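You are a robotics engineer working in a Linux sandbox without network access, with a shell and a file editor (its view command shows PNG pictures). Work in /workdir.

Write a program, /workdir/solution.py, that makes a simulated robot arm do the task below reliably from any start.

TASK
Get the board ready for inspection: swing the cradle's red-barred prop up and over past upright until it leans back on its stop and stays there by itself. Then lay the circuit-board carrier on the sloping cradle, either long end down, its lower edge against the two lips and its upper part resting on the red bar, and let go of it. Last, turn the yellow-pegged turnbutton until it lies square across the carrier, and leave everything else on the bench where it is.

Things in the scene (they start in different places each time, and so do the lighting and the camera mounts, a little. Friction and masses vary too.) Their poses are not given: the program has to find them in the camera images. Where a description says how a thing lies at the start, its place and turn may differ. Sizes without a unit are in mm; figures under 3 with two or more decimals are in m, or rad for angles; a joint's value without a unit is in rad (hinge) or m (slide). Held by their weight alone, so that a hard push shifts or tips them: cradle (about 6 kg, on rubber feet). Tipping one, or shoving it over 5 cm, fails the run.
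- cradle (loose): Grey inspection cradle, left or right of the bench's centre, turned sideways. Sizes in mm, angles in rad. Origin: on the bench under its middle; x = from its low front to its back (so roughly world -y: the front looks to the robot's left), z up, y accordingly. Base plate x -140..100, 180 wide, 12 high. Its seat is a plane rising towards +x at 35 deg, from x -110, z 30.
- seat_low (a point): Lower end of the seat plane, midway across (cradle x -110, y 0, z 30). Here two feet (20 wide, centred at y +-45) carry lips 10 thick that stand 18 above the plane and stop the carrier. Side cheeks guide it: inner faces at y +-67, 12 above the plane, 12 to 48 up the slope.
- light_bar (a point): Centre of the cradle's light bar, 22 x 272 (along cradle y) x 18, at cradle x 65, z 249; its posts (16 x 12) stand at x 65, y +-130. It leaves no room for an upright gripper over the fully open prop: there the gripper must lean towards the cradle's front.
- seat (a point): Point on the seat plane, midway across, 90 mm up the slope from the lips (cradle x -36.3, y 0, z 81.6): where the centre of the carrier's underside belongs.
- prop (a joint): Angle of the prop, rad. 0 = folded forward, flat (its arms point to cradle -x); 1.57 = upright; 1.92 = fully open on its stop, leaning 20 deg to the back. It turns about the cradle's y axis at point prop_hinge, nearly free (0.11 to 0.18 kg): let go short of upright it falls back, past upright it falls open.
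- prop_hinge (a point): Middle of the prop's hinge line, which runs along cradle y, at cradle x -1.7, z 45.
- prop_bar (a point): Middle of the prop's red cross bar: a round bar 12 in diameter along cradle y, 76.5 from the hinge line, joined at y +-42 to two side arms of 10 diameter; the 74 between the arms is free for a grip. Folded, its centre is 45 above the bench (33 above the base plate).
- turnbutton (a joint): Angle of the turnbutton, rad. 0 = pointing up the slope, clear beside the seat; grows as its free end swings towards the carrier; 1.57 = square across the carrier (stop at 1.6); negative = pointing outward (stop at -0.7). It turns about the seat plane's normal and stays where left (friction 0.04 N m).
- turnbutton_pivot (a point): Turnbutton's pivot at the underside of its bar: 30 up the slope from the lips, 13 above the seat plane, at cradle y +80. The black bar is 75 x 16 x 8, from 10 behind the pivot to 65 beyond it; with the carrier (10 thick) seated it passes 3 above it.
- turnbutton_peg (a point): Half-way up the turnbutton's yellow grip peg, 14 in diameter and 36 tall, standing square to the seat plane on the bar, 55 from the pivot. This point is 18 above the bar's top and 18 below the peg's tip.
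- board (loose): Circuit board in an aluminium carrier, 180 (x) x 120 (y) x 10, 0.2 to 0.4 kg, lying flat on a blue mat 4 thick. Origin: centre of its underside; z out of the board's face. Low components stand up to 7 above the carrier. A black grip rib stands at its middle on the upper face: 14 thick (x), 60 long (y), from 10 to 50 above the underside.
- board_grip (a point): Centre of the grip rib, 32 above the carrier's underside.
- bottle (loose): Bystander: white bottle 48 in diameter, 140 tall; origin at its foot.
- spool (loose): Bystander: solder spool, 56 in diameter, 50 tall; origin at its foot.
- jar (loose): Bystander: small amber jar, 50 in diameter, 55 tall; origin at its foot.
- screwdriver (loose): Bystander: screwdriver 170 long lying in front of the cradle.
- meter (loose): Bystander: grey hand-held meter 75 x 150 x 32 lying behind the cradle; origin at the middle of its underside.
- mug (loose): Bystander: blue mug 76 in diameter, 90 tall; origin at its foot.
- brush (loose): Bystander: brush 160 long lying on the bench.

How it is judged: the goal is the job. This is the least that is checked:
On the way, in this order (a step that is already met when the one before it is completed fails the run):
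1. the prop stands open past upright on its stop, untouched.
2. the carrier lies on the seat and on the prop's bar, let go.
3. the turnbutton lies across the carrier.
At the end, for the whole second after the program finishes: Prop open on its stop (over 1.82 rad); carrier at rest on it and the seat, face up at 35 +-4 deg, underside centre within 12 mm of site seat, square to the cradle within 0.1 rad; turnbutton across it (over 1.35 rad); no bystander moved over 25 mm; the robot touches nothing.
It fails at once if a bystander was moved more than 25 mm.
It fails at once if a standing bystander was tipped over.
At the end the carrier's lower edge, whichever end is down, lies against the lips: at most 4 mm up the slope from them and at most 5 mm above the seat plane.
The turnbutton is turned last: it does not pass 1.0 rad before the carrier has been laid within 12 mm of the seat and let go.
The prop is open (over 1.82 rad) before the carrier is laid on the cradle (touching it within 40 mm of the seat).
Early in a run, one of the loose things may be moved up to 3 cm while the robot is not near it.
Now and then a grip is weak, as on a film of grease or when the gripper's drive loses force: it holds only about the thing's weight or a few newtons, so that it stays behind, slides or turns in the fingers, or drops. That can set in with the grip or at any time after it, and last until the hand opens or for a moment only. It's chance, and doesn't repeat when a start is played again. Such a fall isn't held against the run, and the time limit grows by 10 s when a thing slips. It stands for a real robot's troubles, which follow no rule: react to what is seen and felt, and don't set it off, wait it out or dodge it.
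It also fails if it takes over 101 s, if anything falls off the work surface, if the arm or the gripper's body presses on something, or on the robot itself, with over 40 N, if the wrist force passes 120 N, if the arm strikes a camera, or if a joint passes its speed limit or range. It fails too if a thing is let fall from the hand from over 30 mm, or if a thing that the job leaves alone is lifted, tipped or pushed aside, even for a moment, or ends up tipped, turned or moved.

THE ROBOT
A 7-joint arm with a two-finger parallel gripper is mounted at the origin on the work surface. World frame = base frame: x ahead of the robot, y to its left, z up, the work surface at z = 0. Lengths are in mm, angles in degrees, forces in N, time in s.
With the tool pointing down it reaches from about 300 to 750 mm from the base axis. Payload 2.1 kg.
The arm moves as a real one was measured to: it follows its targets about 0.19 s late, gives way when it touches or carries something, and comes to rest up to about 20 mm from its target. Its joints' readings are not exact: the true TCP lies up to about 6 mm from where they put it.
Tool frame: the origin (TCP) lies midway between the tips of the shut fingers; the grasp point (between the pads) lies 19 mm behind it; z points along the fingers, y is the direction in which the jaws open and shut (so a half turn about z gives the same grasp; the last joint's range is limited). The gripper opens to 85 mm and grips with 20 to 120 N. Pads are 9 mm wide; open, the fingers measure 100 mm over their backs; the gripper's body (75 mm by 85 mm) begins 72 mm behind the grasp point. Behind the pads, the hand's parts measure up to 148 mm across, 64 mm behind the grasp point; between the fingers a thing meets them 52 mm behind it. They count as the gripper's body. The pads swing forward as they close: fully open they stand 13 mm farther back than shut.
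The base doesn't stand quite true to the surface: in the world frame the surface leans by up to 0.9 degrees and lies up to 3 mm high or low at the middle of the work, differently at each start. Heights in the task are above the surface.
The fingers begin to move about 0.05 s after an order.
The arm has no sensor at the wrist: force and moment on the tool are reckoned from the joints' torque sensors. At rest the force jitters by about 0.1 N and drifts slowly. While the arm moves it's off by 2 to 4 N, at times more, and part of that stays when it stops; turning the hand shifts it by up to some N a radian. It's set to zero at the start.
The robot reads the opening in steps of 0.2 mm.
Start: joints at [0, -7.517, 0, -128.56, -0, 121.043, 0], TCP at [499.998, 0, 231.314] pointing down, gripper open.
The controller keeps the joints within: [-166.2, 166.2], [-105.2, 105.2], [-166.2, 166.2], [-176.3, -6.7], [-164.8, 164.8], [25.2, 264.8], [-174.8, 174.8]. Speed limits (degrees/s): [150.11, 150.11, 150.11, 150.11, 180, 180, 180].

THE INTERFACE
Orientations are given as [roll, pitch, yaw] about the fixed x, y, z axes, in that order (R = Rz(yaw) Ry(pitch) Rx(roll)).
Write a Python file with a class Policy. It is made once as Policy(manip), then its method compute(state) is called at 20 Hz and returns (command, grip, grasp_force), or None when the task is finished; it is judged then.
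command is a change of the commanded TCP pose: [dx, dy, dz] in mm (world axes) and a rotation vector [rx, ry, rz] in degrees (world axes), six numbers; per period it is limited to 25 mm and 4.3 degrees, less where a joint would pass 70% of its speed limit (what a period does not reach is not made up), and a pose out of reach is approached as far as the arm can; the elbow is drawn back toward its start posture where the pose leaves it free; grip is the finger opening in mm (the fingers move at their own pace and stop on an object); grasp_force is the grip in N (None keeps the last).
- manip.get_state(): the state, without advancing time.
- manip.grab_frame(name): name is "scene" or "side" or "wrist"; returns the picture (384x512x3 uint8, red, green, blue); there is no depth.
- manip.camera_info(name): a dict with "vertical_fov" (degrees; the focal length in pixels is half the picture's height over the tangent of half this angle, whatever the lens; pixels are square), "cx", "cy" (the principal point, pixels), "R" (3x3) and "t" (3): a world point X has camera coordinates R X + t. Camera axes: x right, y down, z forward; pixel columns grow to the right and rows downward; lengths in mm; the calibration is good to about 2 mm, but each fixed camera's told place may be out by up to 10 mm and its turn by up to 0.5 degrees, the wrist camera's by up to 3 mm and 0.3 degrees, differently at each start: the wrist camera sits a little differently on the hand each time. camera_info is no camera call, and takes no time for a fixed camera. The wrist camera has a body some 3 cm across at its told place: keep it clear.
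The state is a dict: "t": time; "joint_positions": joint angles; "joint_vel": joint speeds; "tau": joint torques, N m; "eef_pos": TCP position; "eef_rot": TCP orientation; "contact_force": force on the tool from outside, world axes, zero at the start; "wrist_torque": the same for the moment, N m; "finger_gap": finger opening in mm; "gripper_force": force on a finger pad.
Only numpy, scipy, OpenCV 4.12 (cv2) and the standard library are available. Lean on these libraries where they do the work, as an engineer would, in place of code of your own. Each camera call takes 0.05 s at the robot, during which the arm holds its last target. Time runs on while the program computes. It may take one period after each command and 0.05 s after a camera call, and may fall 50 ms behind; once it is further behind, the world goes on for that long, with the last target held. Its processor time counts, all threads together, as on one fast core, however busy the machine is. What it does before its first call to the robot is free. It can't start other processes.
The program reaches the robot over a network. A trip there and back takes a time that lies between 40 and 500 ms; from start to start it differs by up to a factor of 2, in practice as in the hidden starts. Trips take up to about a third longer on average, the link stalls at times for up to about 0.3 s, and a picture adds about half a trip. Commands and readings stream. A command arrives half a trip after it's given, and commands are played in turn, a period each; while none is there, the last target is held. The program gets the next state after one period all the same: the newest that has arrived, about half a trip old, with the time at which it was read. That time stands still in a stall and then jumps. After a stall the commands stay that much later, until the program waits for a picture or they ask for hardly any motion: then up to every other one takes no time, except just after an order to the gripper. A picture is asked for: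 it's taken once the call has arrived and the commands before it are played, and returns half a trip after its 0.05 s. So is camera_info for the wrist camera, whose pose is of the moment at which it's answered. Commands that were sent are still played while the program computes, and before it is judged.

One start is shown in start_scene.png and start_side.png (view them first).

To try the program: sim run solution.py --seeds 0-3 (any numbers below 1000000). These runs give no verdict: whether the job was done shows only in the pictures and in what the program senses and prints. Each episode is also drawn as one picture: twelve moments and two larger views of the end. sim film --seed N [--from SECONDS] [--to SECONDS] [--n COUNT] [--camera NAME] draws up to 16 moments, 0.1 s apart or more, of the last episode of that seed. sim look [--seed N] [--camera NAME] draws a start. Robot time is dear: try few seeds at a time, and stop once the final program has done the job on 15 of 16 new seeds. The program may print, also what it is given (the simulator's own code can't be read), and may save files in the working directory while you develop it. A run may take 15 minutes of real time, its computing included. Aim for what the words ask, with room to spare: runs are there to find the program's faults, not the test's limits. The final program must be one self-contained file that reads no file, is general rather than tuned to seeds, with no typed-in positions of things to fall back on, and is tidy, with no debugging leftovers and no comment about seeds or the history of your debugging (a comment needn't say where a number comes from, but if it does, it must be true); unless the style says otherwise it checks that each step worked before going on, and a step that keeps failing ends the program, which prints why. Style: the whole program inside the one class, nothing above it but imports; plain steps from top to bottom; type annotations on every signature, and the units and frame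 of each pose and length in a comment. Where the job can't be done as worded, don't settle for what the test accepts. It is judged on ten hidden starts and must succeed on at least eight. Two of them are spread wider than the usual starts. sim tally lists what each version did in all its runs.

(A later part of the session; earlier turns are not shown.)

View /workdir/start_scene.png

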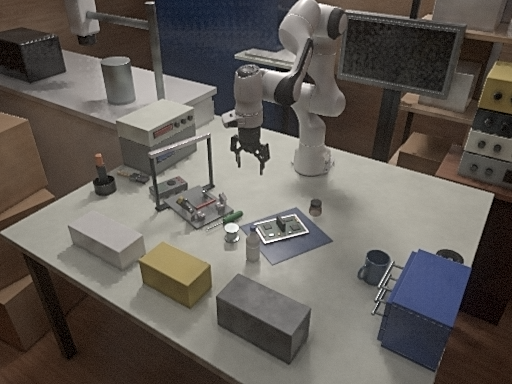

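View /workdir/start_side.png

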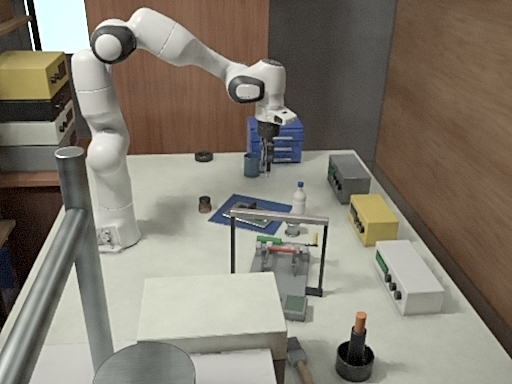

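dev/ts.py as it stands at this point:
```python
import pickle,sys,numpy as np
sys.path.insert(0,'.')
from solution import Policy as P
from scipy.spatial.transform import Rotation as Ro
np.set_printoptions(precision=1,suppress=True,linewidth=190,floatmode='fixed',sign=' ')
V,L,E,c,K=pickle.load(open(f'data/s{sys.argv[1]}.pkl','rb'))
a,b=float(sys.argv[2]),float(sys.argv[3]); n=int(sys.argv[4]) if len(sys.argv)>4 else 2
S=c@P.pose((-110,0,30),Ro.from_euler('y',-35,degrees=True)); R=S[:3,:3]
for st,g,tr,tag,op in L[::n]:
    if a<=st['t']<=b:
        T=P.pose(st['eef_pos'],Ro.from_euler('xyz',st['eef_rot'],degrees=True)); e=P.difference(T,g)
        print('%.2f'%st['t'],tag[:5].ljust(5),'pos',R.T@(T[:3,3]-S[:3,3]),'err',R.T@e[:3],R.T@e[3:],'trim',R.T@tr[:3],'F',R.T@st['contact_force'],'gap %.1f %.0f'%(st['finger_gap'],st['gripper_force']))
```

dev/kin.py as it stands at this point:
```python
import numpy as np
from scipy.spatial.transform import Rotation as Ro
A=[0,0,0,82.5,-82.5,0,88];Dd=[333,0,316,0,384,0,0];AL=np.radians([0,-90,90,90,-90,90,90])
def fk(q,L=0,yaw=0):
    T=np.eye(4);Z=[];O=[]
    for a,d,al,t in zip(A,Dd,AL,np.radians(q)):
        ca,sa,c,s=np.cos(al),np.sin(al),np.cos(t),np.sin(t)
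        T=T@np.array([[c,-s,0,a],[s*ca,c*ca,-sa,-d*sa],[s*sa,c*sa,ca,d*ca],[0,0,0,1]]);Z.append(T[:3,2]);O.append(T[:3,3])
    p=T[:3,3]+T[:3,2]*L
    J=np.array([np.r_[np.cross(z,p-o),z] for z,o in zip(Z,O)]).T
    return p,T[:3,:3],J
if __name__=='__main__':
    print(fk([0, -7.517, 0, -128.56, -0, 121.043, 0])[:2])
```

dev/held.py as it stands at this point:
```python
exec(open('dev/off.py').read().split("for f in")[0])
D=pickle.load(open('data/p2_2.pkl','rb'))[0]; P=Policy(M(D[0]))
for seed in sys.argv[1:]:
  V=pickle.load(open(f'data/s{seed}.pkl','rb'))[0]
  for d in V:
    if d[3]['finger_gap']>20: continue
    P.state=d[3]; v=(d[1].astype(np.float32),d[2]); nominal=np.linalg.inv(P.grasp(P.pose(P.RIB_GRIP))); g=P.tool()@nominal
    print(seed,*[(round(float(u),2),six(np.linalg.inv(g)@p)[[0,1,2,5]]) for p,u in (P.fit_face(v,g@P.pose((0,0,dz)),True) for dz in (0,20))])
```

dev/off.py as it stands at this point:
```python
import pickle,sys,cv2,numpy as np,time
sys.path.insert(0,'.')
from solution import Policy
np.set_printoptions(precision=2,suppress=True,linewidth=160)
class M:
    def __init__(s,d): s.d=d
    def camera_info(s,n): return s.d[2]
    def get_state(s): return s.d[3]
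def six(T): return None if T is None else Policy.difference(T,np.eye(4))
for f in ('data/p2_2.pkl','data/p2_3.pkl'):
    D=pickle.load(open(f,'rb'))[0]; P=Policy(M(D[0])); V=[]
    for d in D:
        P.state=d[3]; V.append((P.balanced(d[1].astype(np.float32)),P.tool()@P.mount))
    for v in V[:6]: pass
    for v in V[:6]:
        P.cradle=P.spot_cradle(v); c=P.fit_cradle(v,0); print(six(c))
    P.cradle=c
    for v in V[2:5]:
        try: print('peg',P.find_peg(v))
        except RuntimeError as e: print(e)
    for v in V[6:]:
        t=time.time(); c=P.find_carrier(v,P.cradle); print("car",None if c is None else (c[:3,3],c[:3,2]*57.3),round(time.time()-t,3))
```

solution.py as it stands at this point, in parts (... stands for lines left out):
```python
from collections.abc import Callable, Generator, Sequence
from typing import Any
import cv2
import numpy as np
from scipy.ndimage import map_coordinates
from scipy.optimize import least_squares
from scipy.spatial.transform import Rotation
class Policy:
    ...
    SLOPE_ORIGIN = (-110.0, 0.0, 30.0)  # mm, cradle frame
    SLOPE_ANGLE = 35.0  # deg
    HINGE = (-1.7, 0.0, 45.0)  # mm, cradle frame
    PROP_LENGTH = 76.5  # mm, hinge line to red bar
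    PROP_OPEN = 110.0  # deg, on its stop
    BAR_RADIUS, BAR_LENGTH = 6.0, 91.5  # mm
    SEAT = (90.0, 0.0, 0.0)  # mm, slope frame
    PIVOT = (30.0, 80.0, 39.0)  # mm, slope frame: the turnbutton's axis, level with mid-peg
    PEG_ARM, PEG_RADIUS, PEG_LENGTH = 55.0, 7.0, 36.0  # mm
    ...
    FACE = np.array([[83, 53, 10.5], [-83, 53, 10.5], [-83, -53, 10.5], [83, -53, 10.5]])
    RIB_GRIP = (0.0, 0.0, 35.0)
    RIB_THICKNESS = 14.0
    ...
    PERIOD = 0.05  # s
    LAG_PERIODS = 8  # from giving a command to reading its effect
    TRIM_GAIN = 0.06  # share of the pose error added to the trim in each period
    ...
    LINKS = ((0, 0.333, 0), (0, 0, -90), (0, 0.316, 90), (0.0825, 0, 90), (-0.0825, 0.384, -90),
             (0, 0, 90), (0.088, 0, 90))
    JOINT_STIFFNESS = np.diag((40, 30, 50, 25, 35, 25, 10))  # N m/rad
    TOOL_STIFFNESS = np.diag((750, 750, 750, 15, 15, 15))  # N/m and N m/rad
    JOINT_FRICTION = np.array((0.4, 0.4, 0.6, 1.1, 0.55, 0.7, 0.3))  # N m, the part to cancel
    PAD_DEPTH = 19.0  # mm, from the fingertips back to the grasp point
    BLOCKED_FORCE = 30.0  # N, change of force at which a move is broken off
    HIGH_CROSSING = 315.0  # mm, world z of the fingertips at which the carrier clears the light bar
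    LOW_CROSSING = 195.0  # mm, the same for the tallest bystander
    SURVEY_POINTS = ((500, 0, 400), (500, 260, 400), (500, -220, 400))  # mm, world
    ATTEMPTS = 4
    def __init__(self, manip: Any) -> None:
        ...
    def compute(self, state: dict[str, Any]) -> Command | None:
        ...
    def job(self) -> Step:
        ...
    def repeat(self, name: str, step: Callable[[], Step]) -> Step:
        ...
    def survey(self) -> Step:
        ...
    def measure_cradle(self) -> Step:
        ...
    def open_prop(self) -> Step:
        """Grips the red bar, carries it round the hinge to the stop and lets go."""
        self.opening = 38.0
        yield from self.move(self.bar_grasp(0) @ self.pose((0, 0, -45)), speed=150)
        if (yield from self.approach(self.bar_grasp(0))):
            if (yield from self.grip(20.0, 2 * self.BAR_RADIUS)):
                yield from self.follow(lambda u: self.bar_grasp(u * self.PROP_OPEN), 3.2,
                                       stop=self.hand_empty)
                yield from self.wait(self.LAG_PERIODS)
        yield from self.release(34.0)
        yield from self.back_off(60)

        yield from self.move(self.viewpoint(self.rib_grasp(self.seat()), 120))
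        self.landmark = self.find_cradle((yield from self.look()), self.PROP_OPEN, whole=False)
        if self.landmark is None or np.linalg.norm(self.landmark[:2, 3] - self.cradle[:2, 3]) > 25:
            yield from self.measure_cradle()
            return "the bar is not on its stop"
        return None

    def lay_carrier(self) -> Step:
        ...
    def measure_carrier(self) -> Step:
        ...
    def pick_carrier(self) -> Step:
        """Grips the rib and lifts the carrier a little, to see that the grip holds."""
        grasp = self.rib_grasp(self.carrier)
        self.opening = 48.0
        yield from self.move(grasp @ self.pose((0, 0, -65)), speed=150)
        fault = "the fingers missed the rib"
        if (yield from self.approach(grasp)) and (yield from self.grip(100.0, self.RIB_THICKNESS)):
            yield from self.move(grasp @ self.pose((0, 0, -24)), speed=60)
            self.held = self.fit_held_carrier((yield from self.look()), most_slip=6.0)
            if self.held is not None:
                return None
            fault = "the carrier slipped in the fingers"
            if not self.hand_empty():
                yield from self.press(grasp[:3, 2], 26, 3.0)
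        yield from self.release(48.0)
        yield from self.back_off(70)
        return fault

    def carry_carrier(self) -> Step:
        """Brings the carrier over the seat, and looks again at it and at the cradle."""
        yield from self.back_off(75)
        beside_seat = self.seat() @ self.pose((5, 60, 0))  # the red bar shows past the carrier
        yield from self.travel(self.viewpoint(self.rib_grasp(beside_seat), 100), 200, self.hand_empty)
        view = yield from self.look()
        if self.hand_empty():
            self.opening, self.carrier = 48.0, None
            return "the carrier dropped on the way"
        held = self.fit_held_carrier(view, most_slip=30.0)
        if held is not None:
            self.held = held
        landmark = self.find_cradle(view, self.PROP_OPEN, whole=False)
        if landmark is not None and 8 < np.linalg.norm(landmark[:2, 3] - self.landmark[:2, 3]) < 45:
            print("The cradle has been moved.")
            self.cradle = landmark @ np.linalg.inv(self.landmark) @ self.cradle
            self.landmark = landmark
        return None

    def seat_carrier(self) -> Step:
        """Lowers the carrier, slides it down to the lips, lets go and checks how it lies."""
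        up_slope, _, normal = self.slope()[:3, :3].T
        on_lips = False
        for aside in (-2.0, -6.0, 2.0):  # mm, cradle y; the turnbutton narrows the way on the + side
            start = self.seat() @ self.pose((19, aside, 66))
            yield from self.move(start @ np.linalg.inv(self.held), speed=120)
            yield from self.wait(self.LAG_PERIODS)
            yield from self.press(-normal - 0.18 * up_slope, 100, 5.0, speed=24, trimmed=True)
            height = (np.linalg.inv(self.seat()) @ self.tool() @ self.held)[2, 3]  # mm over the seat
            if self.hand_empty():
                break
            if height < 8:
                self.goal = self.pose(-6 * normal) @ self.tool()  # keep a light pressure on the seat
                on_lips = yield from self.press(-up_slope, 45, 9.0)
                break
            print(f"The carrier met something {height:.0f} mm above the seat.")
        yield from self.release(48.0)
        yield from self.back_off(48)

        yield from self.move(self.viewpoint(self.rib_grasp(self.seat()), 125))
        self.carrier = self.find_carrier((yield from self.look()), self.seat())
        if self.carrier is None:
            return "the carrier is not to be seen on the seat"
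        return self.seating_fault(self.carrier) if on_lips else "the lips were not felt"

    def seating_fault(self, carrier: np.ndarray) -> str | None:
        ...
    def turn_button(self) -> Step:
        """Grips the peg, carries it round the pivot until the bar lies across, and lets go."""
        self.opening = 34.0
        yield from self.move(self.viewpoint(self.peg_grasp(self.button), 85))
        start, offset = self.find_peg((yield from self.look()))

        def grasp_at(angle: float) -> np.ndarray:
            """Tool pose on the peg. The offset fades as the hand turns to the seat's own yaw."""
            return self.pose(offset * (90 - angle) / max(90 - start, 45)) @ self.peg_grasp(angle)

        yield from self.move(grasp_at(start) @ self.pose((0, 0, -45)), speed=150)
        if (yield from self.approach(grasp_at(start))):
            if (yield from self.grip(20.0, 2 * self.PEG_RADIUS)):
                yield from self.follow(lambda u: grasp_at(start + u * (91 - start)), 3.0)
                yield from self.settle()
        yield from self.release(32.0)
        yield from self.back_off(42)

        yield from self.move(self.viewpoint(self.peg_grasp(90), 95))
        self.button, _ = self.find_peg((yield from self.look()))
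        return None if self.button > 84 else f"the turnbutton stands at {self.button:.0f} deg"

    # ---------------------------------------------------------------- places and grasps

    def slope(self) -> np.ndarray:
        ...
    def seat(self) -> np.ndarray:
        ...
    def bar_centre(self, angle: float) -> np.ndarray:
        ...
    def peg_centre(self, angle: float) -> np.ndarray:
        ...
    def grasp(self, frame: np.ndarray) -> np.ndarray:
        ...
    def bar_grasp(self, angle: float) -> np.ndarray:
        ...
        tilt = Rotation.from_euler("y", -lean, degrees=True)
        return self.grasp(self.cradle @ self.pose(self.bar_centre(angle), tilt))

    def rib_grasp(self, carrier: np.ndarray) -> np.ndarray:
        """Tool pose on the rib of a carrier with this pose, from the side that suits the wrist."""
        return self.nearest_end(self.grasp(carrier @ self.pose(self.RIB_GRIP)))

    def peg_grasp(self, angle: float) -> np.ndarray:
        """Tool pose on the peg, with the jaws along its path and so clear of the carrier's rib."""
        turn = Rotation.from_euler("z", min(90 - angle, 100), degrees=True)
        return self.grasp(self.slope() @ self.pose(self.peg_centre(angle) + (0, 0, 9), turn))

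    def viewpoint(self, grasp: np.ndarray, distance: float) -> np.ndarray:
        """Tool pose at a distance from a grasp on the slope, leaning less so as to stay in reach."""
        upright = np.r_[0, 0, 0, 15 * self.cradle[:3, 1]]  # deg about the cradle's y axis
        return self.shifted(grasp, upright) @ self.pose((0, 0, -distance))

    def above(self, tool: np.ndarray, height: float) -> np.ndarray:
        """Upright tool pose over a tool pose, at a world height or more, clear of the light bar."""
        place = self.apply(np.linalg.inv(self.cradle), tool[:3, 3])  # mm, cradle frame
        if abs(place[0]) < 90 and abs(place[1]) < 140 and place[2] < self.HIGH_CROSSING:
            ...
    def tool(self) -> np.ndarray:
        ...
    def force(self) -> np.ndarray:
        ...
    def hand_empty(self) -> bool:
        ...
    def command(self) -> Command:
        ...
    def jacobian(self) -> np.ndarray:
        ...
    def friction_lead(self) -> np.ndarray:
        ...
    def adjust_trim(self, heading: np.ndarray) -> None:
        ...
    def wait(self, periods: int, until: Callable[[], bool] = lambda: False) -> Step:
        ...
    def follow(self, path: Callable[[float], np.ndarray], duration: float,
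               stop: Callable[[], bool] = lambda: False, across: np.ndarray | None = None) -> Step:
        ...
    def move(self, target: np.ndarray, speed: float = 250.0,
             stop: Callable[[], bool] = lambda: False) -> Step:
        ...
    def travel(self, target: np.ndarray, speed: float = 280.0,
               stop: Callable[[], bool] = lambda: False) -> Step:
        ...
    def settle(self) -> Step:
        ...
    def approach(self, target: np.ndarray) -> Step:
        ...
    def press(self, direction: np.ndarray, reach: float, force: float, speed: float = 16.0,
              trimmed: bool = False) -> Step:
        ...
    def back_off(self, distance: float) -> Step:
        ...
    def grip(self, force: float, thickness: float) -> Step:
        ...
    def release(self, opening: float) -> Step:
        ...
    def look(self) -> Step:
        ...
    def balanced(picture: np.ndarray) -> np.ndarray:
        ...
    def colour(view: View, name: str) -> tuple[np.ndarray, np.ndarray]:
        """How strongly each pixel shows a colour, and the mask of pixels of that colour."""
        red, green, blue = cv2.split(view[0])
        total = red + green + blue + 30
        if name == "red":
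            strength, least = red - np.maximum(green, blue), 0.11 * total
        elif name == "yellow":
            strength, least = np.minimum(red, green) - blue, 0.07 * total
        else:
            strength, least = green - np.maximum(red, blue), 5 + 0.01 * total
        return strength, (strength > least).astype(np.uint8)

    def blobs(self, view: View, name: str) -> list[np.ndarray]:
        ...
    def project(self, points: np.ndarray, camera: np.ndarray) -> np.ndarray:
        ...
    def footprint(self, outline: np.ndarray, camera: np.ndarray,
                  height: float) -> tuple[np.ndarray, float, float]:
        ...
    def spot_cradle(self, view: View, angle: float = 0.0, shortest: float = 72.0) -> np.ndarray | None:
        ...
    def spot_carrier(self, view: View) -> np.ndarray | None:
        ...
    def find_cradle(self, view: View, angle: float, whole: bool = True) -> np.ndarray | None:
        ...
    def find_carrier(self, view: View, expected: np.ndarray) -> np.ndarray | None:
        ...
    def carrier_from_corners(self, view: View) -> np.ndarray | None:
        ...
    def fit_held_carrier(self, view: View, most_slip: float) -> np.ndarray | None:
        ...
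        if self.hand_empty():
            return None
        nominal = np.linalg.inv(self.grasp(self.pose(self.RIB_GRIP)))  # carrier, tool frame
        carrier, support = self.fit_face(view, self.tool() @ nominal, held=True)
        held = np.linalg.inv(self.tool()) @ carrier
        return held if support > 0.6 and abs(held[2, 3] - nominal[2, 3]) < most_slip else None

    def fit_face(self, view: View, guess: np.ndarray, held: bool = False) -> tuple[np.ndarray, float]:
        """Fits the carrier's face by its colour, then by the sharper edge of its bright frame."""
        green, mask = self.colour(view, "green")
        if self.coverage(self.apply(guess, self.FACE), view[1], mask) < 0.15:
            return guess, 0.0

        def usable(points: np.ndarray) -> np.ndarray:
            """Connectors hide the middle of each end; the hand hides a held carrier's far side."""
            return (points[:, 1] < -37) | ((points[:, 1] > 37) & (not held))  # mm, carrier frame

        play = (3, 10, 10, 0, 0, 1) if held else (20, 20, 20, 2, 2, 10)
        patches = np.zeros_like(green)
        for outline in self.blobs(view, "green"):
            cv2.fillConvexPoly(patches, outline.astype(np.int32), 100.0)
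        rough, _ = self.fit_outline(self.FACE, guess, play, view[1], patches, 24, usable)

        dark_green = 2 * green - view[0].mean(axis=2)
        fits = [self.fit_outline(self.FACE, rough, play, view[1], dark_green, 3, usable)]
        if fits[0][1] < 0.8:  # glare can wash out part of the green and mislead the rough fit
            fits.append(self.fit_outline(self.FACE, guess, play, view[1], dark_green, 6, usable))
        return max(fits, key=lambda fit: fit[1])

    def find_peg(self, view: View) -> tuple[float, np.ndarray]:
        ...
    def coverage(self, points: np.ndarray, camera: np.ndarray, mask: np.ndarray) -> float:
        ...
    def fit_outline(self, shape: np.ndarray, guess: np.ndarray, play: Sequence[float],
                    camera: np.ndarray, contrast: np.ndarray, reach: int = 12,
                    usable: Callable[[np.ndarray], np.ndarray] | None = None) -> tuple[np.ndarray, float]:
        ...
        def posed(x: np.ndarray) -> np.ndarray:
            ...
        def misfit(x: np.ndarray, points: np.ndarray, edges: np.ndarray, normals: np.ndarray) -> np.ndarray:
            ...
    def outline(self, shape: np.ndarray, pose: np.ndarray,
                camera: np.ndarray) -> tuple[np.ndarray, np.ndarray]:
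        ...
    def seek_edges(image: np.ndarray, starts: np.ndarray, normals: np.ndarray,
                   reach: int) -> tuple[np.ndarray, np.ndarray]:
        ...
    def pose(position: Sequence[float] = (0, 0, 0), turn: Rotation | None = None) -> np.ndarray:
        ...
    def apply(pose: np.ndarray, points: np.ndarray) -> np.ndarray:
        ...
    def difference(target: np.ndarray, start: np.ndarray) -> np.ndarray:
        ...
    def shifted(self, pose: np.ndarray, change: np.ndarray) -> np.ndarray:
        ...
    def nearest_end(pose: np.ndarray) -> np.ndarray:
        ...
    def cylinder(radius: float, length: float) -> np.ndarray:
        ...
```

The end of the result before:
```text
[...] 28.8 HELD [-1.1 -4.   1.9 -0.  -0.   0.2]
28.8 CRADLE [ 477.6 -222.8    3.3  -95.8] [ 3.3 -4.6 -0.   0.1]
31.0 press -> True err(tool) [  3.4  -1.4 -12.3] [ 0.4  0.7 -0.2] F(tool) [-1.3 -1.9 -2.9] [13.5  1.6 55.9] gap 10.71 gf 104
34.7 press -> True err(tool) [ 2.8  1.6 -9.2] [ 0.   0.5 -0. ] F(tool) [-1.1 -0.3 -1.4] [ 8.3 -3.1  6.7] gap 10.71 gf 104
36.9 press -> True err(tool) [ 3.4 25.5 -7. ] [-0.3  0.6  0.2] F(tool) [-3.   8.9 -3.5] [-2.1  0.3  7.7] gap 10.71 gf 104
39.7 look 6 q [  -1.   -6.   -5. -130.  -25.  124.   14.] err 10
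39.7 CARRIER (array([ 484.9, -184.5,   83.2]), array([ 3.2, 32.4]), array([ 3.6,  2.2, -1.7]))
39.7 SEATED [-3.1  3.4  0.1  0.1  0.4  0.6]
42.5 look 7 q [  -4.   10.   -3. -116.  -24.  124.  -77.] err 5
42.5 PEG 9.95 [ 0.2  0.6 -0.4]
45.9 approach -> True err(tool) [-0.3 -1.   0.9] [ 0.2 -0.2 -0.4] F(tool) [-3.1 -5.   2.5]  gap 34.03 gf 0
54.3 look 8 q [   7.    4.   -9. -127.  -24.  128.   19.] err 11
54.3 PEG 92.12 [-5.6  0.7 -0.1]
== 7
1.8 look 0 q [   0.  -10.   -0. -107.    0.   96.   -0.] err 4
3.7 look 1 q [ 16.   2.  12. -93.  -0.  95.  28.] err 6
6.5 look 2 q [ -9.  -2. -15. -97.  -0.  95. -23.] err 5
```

```bash
cd /workdir; python3 dev/ts.py 6 28.8 33 3; python3 dev/ts.py 5 55 59 6; python3 - <<'E'
import pickle,cv2,numpy as np,sys
sys.path.insert(0,'.')
from solution import Policy as P
G=lambda s,i:pickle.load(open(f'/workdir/data/s{s}.pkl','rb'))[0][i][1]
ims=[G(7,0),G(7,2),np.dstack([P.colour((G(7,0).astype(np.float32),0),'green')[1]*255]*3),np.dstack([P.colour((G(7,2).astype(np.float32),0),'green')[1]*255]*3),G(6,1),G(6,2),G(6,6),G(6,8),G(5,7),G(5,9),G(4,6),G(4,8)]
cv2.imwrite('/workdir/pics/v.png',np.vstack([np.hstack(ims[i:i+4]) for i in range(0,len(ims),4)])[...,::-1])
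E
```

View /workdir/pics/v.png

```text
28.94       pos [ 114.0   62.1  109.1] err [-5.8  7.5 -0.5] [-0.1  1.4 -0.3] trim [-1.1  1.1  1.2] F [-0.9 -0.9 -4.5] gap 11.4 81
29.08       pos [ 114.4   62.0  108.9] err [-3.1 20.4  6.5] [-0.1  4.8 -0.3] trim [-1.1  1.1  1.2] F [-0.6 -0.7 -4.5] gap 11.4 81
29.24       pos [ 115.3   62.2  108.5] err [  0.8  36.6  15.2] [ 0.1  8.6  0.0] trim [-1.1  1.1  1.2] F [-0.2  0.4 -4.7] gap 11.4 81
29.40       pos [ 116.4   57.2  103.0] err [  4.7  46.1  17.8] [ 0.0  9.8  0.1] trim [-1.1  1.1  1.2] F [-1.0  0.1 -3.5] gap 11.4 81
29.54       pos [ 114.5   45.1   94.1] err [  4.4  42.4  13.6] [-0.3  8.6  0.0] trim [-1.1  1.1  1.2] F [-1.2  0.3 -3.3] gap 11.4 81
29.69       pos [ 110.1   29.6   84.7] err [  0.0  27.5   4.6] [-0.3  4.9 -0.1] trim [-1.1  1.1  1.2] F [ 1.3  0.5 -4.9] gap 11.4 81
29.84       pos [ 103.7   15.6   77.4] err [-6.4 13.6 -2.7] [-0.0  1.9 -0.0] trim [-1.1  1.1  1.2] F [-0.9 -0.6 -4.3] gap 11.4 81
29.98       pos [ 98.7   7.7  74.1] err [-11.3   5.7  -6.1] [-0.0  0.8  0.2] trim [-1.1  1.1  1.2] F [-1.8 -1.7 -3.3] gap 11.4 81
30.13 press pos [ 98.4   7.0  74.2] err [-11.0   4.9  -2.4] [ 0.0  0.6  0.4] trim [ 0.8  0.3  0.9] F [-1.0 -0.4 -3.4] gap 11.4 81
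30.27 press pos [ 99.3   7.5  75.3] err [-9.5  5.5  2.3] [ 0.2  0.5  0.3] trim [ 2.6 -0.7  0.6] F [-0.1 -0.4 -4.5] gap 11.4 81
30.44 press pos [ 100.3    7.7   75.8] err [-7.8  5.7  6.3] [ 0.2  0.5  0.2] trim [ 4.2 -1.7  0.3] F [-1.4 -0.3 -4.4] gap 11.4 81
30.59 press pos [ 102.9    6.1   73.0] err [-4.6  4.0  7.1] [ 0.0  0.3  0.2] trim [ 5.5 -2.6  0.1] F [-1.6 -1.2 -3.3] gap 11.4 81
30.74 press pos [ 104.4    5.2   71.3] err [-2.5  3.2  8.9] [ 0.0  0.2  0.3] trim [ 6.2 -3.1 -0.1] F [-1.4 -0.1 -0.8] gap 10.7 104
30.84 press pos [ 104.5    5.2   70.8] err [-1.7  3.1 11.9] [ 0.3  0.3  0.2] trim [ 6.9 -3.7 -0.2] F [-2.1 -0.2  0.4] gap 10.7 104
31.04       pos [ 104.7    5.7   69.8] err [-1.9  4.3  8.6] [ 0.8  0.4  0.1] trim [ 6.9 -3.7 -0.2] F [-1.5 -1.4  3.8] gap 10.7 104
31.18       pos [ 104.9    6.5   69.4] err [-3.9  7.2 -3.6] [ 1.1  0.3  0.1] trim [ 6.9 -3.7 -0.2] F [-1.8 -1.5  3.6] gap 10.7 104
31.34       pos [ 105.1    7.3   68.8] err [ -5.0   9.3 -11.3] [ 1.3  0.3  0.0] trim [ 6.9 -3.7 -0.2] F [-1.4 -2.2  5.7] gap 10.7 104
31.49       pos [ 104.9    7.7   69.4] err [ -5.2   9.7 -10.7] [ 1.4  0.3  0.1] trim [ 6.9 -3.7 -0.2] F [-1.6 -1.6  1.6] gap 10.7 104
31.64       pos [ 107.0    4.4   70.5] err [-3.0  6.3 -9.6] [ 0.9 -0.0 -0.1] trim [ 6.9 -3.7 -0.2] F [-1.5 -0.2 -4.7] gap 10.7 103
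31.79 press pos [ 109.8    0.6   72.8] err [-0.1  2.5 -6.2] [ 0.2 -0.4 -0.4] trim [ 6.8 -3.9 -0.2] F [-0.7 -1.1 -5.8] gap 10.7 103
31.94 press pos [ 110.5    0.3   74.9] err [ 1.3  2.2 -0.4] [ 0.2 -0.4 -0.5] trim [ 6.6 -4.3 -0.1] F [-1.4 -1.7 -5.3] gap 10.7 103
32.09 press pos [ 110.7    0.2   75.2] err [ 2.1  2.2  3.3] [ 0.2 -0.4 -0.5] trim [ 6.4 -4.7 -0.1] F [-1.0 -1.2 -4.7] gap 10.7 103
32.24 press pos [ 111.2    0.0   74.7] err [ 3.3  2.0  6.4] [ 0.2 -0.4 -0.5] trim [ 6.0 -5.0 -0.0] F [-0.7 -0.8 -4.6] gap 10.7 103
32.39 press pos [112.9  -1.8  72.3] err [ 5.6  0.1  7.5] [-0.1 -0.4 -0.5] trim [ 5.5 -5.2  0.1] F [-0.5 -0.7 -4.1] gap 10.7 103
32.53 press pos [113.6  -4.2  68.2] err [ 6.9 -2.2  7.0] [-0.3 -0.1 -0.6] trim [ 4.5 -5.0  0.2] F [-0.8 -0.2 -3.9] gap 10.7 103
32.68 press pos [112.6  -6.5  64.7] err [ 6.6 -4.5  7.1] [-0.4  0.1 -0.5] trim [ 3.6 -4.3  0.4] F [-0.4 -0.5 -4.9] gap 10.7 103
32.83 press pos [111.0  -8.2  62.4] err [ 5.6 -6.2  8.2] [-0.4  0.1 -0.2] trim [ 2.8 -3.2  0.6] F [-1.3  0.0 -3.1] gap 10.7 103
32.98 press pos [109.6  -9.0  60.3] err [ 4.9 -7.0  9.7] [-0.4  0.1  0.1] trim [ 2.2 -2.0  0.7] F [-1.2  0.2 -4.4] gap 10.7 103
55.24       pos [ 31.7  20.8  31.2] err [ 2.7 -4.2  2.2] [ 0.0 -0.4 -0.5] trim [ 0.4 -3.2  1.1] F [-2.2 -0.7 -1.4] gap 12.9 22
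55.52       pos [ 31.3  20.6  31.1] err [ 2.3 -4.4  2.1] [-0.4 -0.1 -0.4] trim [-0.5 -1.7  0.3] F [ 0.3 -1.7 -0.2] gap 12.9 22
55.84       pos [ 31.3  20.6  31.2] err [ 2.3 -4.4  2.2] [-0.6  0.0 -0.3] trim [-1.3 -0.1 -0.5] F [ 0.7 -2.4  0.4] gap 12.9 21
56.14 relea pos [ 31.3  20.8  31.2] err [ 0.0  0.1 -0.0] [ 0.2 -0.1  0.1] trim [-1.6  0.4 -0.7] F [ 1.7 -3.3 -1.2] gap 12.9 22
56.44 relea pos [ 31.3  20.9  31.1] err [-0.0  0.2 -0.1] [ 0.4 -0.3  0.3] trim [-1.6  0.4 -0.7] F [ 2.3 -3.7  0.9] gap 12.9 23
56.75 relea pos [ 31.4  20.9  30.4] err [ 0.1  0.2 -0.9] [ 0.2 -0.2  0.3] trim [-1.6  0.4 -0.7] F [-3.7  1.8 -0.1] gap 27.6 0
57.04       pos [ 32.0  21.9  28.6] err [  0.7   1.1 -19.1] [-0.3 -0.1  0.2] trim [-1.6  0.4 -0.7] F [-3.9  1.8 -0.3] gap 31.9 0
57.34       pos [ 31.2  21.2  29.1] err [ -0.1   0.2 -41.8] [-0.2 -0.0  0.1] trim [-1.6  0.4 -0.7] F [-4.0  1.6 -0.7] gap 31.9 0
57.64       pos [ 33.3  18.5  45.5] err [ -6.1  -3.9 -44.4] [-0.4 -5.7 -0.5] trim [-1.6  0.4 -0.7] F [-4.4  1.1 -1.0] gap 31.9 0
57.94       pos [ 35.9  20.6  65.2] err [-18.7  -4.4 -55.5] [ -0.4 -15.0  -1.6] trim [-1.6  0.4 -0.7] F [-3.9  1.4 -0.8] gap 31.9 0
58.25       pos [ 39.1  21.8  82.9] err [-15.5  -3.2 -37.9] [ -0.2 -12.8  -1.5] trim [-1.6  0.4 -0.7] F [-3.8 -0.2 -1.1] gap 31.9 0
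```

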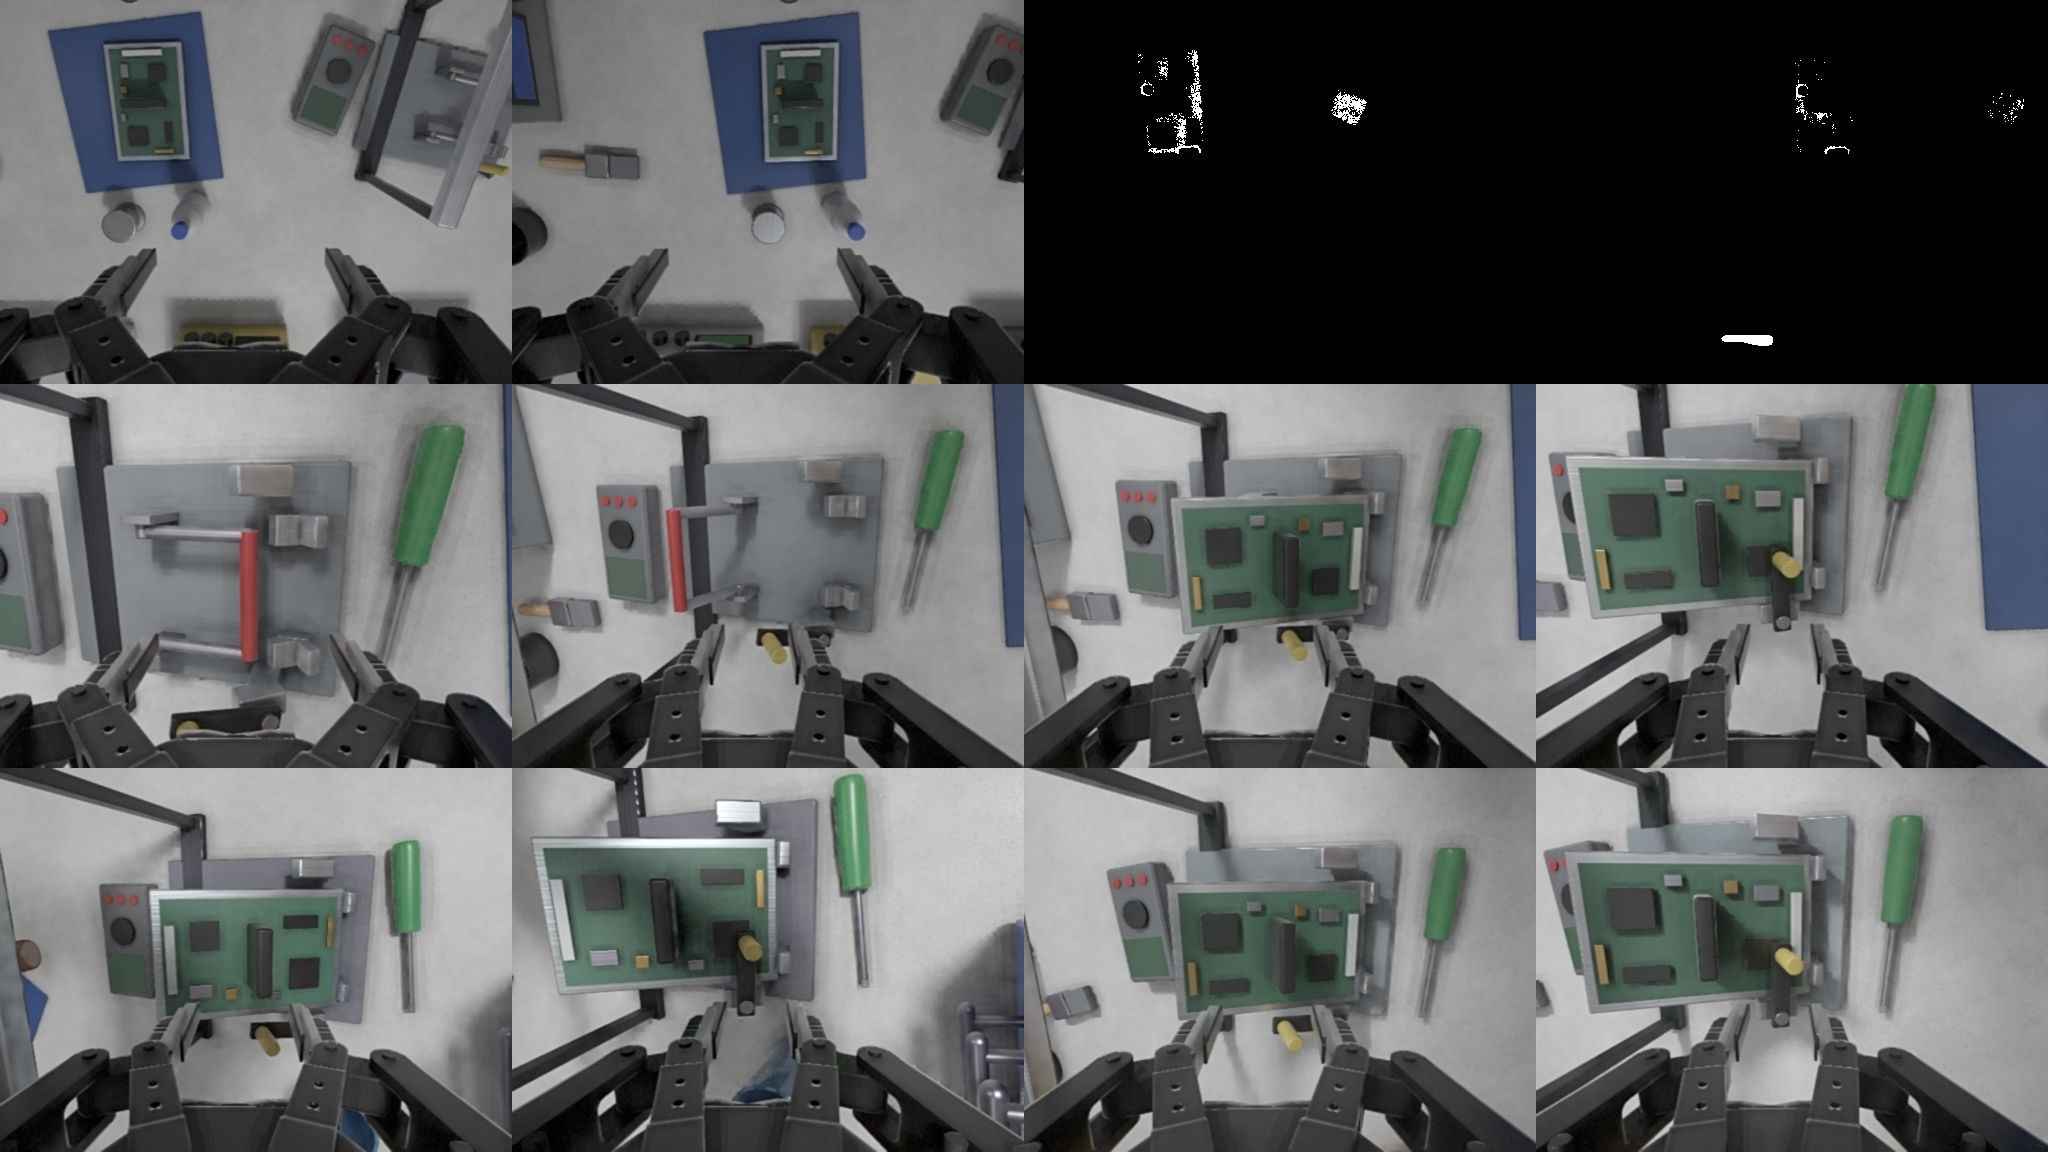

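```bash
cd /workdir; cat > dev/chk.py <<'E'
exec(open('dev/off.py').read().split("for f in")[0])
sys.path.insert(0,'dev'); from kin import fk
D=pickle.load(open('data/p2_2.pkl','rb'))[0]; P=Policy(M(D[0]))
for seed in (4,5,6):
    V,L,E,c,K=pickle.load(open(f'data/s{seed}.pkl','rb'))
    print(seed,'look speeds',[round(float(np.linalg.norm((fk(v[3]['joint_positions'],298.4)[2]@np.radians(v[3]['joint_vel']))[:3]))) for v in V])
    if seed==5: print([(round(l[0]['t']),round(l[0]['joint_positions'][3])) for l in L[::20]])
def st(px):
    r,g,b=px.T; return 'rgb',np.median(px,0),'G-R',np.percentile(g-r,[25,75]),'G-B',np.percentile(g-b,[25,75])
for seed in range(8):
    V=pickle.load(open(f'data/s{seed}.pkl','rb'))[0]; im=V[0][1].astype(np.float32); r,g,b=cv2.split(im); t=r+g+b+30
    m=((g-r)>.04*t)&(g>b-2)&((g-r)<.15*t); m=cv2.erode(m.astype(np.uint8),np.ones((3,3))); n,lab,s,_=cv2.connectedComponentsWithStats(m); k=1+s[1:,4].argmax()
    print(seed,*st(im[lab==k]),'bench',np.percentile(im[:240,:,1],70))
E
python3 dev/chk.py
```

```text
4 look speeds [6, 10, 14, 7, 3, 16, 16, 1, 31]
5 look speeds [10, 29, 15, 8, 9, 4, 4, 37, 1, 4]
[(0, -129), (1, -118), (2, -107), (4, -93), (5, -95), (6, -95), (7, -92), (8, -96), (9, -99), (10, -99), (11, -98), (12, -95), (13, -100), (14, -103), (15, -99), (16, -84), (17, -89), (18, -108), (19, -105), (20, -94), (22, -105), (23, -108), (24, -108), (25, -108), (26, -108), (27, -108), (28, -108), (29, -103), (30, -89), (31, -102), (32, -104), (33, -84), (34, -77), (35, -72), (36, -69), (37, -76), (38, -80), (39, -82), (40, -81), (41, -79), (42, -81), (43, -72), (45, -80), (46, -70), (47, -61), (48, -39), (49, -57), (50, -58), (51, -57), (52, -59), (53, -62), (54, -53), (55, -50), (56, -50), (57, -50), (58, -14)]
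6 look speeds [0, 27, 7, 5, 2, 14, 23, 5, 20]
0 rgb [63. 80. 73.] G-R [13. 17.] G-B [5. 7.] bench 139.0
1 rgb [71. 90. 80.] G-R [16. 19.] G-B [ 9. 11.] bench 144.0
2 rgb [72. 88. 79.] G-R [13. 16.] G-B [8. 9.] bench 148.0
3 rgb [56. 74. 66.] G-R [15. 19.] G-B [7. 8.] bench 131.0
4 rgb [62. 81. 71.] G-R [16. 22.] G-B [ 8. 11.] bench 146.0
5 rgb [57. 78. 68.] G-R [18. 22.] G-B [ 8. 10.] bench 147.0
6 rgb [69. 90. 79.] G-R [19. 23.] G-B [10. 12.] bench 156.0
7 rgb [55. 71. 64.] G-R [13. 17.] G-B [6. 7.] bench 143.0
```

```bash
cd /workdir; python3 - <<'E'
s=open('solution.py').read()
def rep(a,b):
    global s
    assert a in s,a
    s=s.replace(a,b)
def between(a,b,new):
    global s
    i=s.index(a); j=s.index(b,i); s=s[:i]+new+s[j:]
rep('green - np.maximum(red, blue), 5 + 0.01 * total','np.minimum(green - red, 2 * (green - blue) + 4), 2 + 0.028 * total')
rep('''        yield from self.wait(self.LAG_PERIODS)
        picture =''','''        for period in range(30):
            velocity = self.jacobian()[:3] @ np.radians(self.state["joint_vel"])  # m/s
            if period >= self.LAG_PERIODS and np.linalg.norm(velocity) < 0.008:
                break
            yield [0.0] * 6, self.opening, self.grip_force
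        picture =''')
between('        held = self.fit_held_carrier(view, most_slip=30.0)','        landmark = self.find','        self.update_held(view)\n')
between('    def seat_carrier','        yield from self.release(48.0)\n        yield from self.back_off(48)','''    def lower_carrier(self) -> Step:
        """Lowers the carrier onto the seat a little up the slope, shifting aside if it catches."""
        for aside in (0.0, -4.0, 4.0):  # mm, cradle y
            # The way down starts well clear of the lips and of the turnbutton (mm, seat frame).
            start, end = np.array((19, aside - 10, 66)), np.array((7, aside - 1, 0))
            poised = self.seat() @ self.pose(start)
            yield from self.move(poised @ np.linalg.inv(self.held), speed=120)
            self.update_held((yield from self.look()))
            yield from self.move(poised @ np.linalg.inv(self.held), speed=120)
            yield from self.press(poised[:3, :3] @ (end - start), 100, 5.0, speed=24, trimmed=True)
            if self.hand_empty():
                return "the carrier dropped over the seat"
            height = (np.linalg.inv(self.seat()) @ self.tool() @ self.held)[2, 3]  # mm
            if height < 9:
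                return None
            print(f"The carrier caught on something {height:.0f} mm above the seat.")
        if height > 25:
            raise RuntimeError("the way down to the seat is blocked")
        return None

    def seat_carrier(self) -> Step:
        """Lowers the carrier, slides it down to the lips, lets go and checks how it lies."""
        fault = yield from self.lower_carrier()
        if fault is None:
            up_slope, _, normal = self.slope()[:3, :3].T
            self.goal = self.pose(-6 * normal) @ self.tool()  # keeps a light pressure on the seat
            if not (yield from self.press(-up_slope, 45, 9.0)):
                fault = "the lips were not felt"
''')
rep('return self.seating_fault(self.carrier) if on_lips else "the lips were not felt"','return fault or self.seating_fault(self.carrier)')
rep('''    def fit_face(''','''    def update_held(self, view: View) -> None:
        """Follows any slip of the gripped carrier, if the view shows it well enough."""
        held = self.fit_held_carrier(view, most_slip=30.0)
        if held is not None:
            self.held = held

    def fit_face(''')
between('    def peg_grasp','    def viewpoint','''    def peg_grasp(self, angle: float) -> np.ndarray:
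        """Tool pose on the peg, with the jaws along its path and so clear of the carrier's rib.

        The hand leans about the jaws' axis, away from the pivot, which spares the arm's reach.
        """
        turn = Rotation.from_euler("ZX", (min(90 - angle, 100), 18), degrees=True)
        return self.grasp(self.slope() @ self.pose(self.peg_centre(angle) + (0, 0, 9), turn))

''')
rep('self.move(self.viewpoint(self.peg_grasp(self.button), 85))','self.move(self.peg_grasp(self.button) @ self.pose((0, 0, -75)))')
rep('self.viewpoint(self.peg_grasp(90), 95)','self.viewpoint(self.peg_grasp(90), 85)')
open('solution.py','w').write(s)
E
cat > dev/gm.py <<'E'
exec(open('dev/off.py').read().split("for f in")[0])
out=[]
for seed,i in ((7,0),(7,2),(0,0),(0,5),(2,0),(2,4),(2,7),(1,7),(4,6),(5,5),(6,6),(3,6)):
    im=pickle.load(open(f'data/s{seed}.pkl','rb'))[0][i][1].copy(); m=Policy.colour((im.astype(np.float32),0),'green')[1]; im[m>0]=(0,255,0); out.append(im)
cv2.imwrite('pics/v.png',np.vstack([np.hstack(out[i:i+4]) for i in range(0,12,4)])[...,::-1])
D=pickle.load(open('data/p2_2.pkl','rb'))[0]; P=Policy(M(D[0])); P.cradle=np.eye(4)
for a in (0,45,90): print(P.peg_grasp(a)[:3,2])
E
python3 dev/gm.py; python3 dev/held.py 0 1 2 5 6; python3 dev/off.py 2>&1 | grep car
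```

View /workdir/pics/v.png

```text
[ 0.29  0.   -0.96]
[ 0.37  0.22 -0.9 ]
[ 0.55  0.31 -0.78]
0 (0.91, array([  7.44,   2.82, -14.53,   0.2 ])) (1.0, array([-0.99,  0.81,  2.37,  0.18]))
0 (1.0, array([-1.22,  0.72,  2.77,  0.21])) (1.0, array([-1.22,  0.72,  2.77,  0.21]))
1 (1.0, array([ 1.77, -1.78,  0.98,  0.21])) (1.0, array([ 1.76, -1.78,  0.98,  0.21]))
1 (1.0, array([ 1.69, -1.71,  1.14, -0.01])) (1.0, array([ 1.69, -1.71,  1.14, -0.01]))
2 (1.0, array([-0.92, -1.01,  1.09, -0.13])) (1.0, array([-0.92, -1.01,  1.09, -0.13]))
2 (1.0, array([-0.8 , -0.86,  1.07, -0.25])) (1.0, array([-0.8 , -0.86,  1.07, -0.25]))
5 (1.0, array([-0.76, -2.18,  2.25,  0.07])) (1.0, array([-0.76, -2.18,  2.25,  0.07]))
5 (0.99, array([-0.87, -2.2 ,  2.28,  0.26])) (0.99, array([-0.87, -2.2 ,  2.28,  0.26]))
6 (1.0, array([-0.84, -4.09,  1.91,  0.1 ])) (1.0, array([-0.84, -4.09,  1.91,  0.1 ]))
6 (1.0, array([-1.03, -4.05,  1.89,  0.22])) (1.0, array([-1.03, -4.05,  1.89,  0.22]))
```

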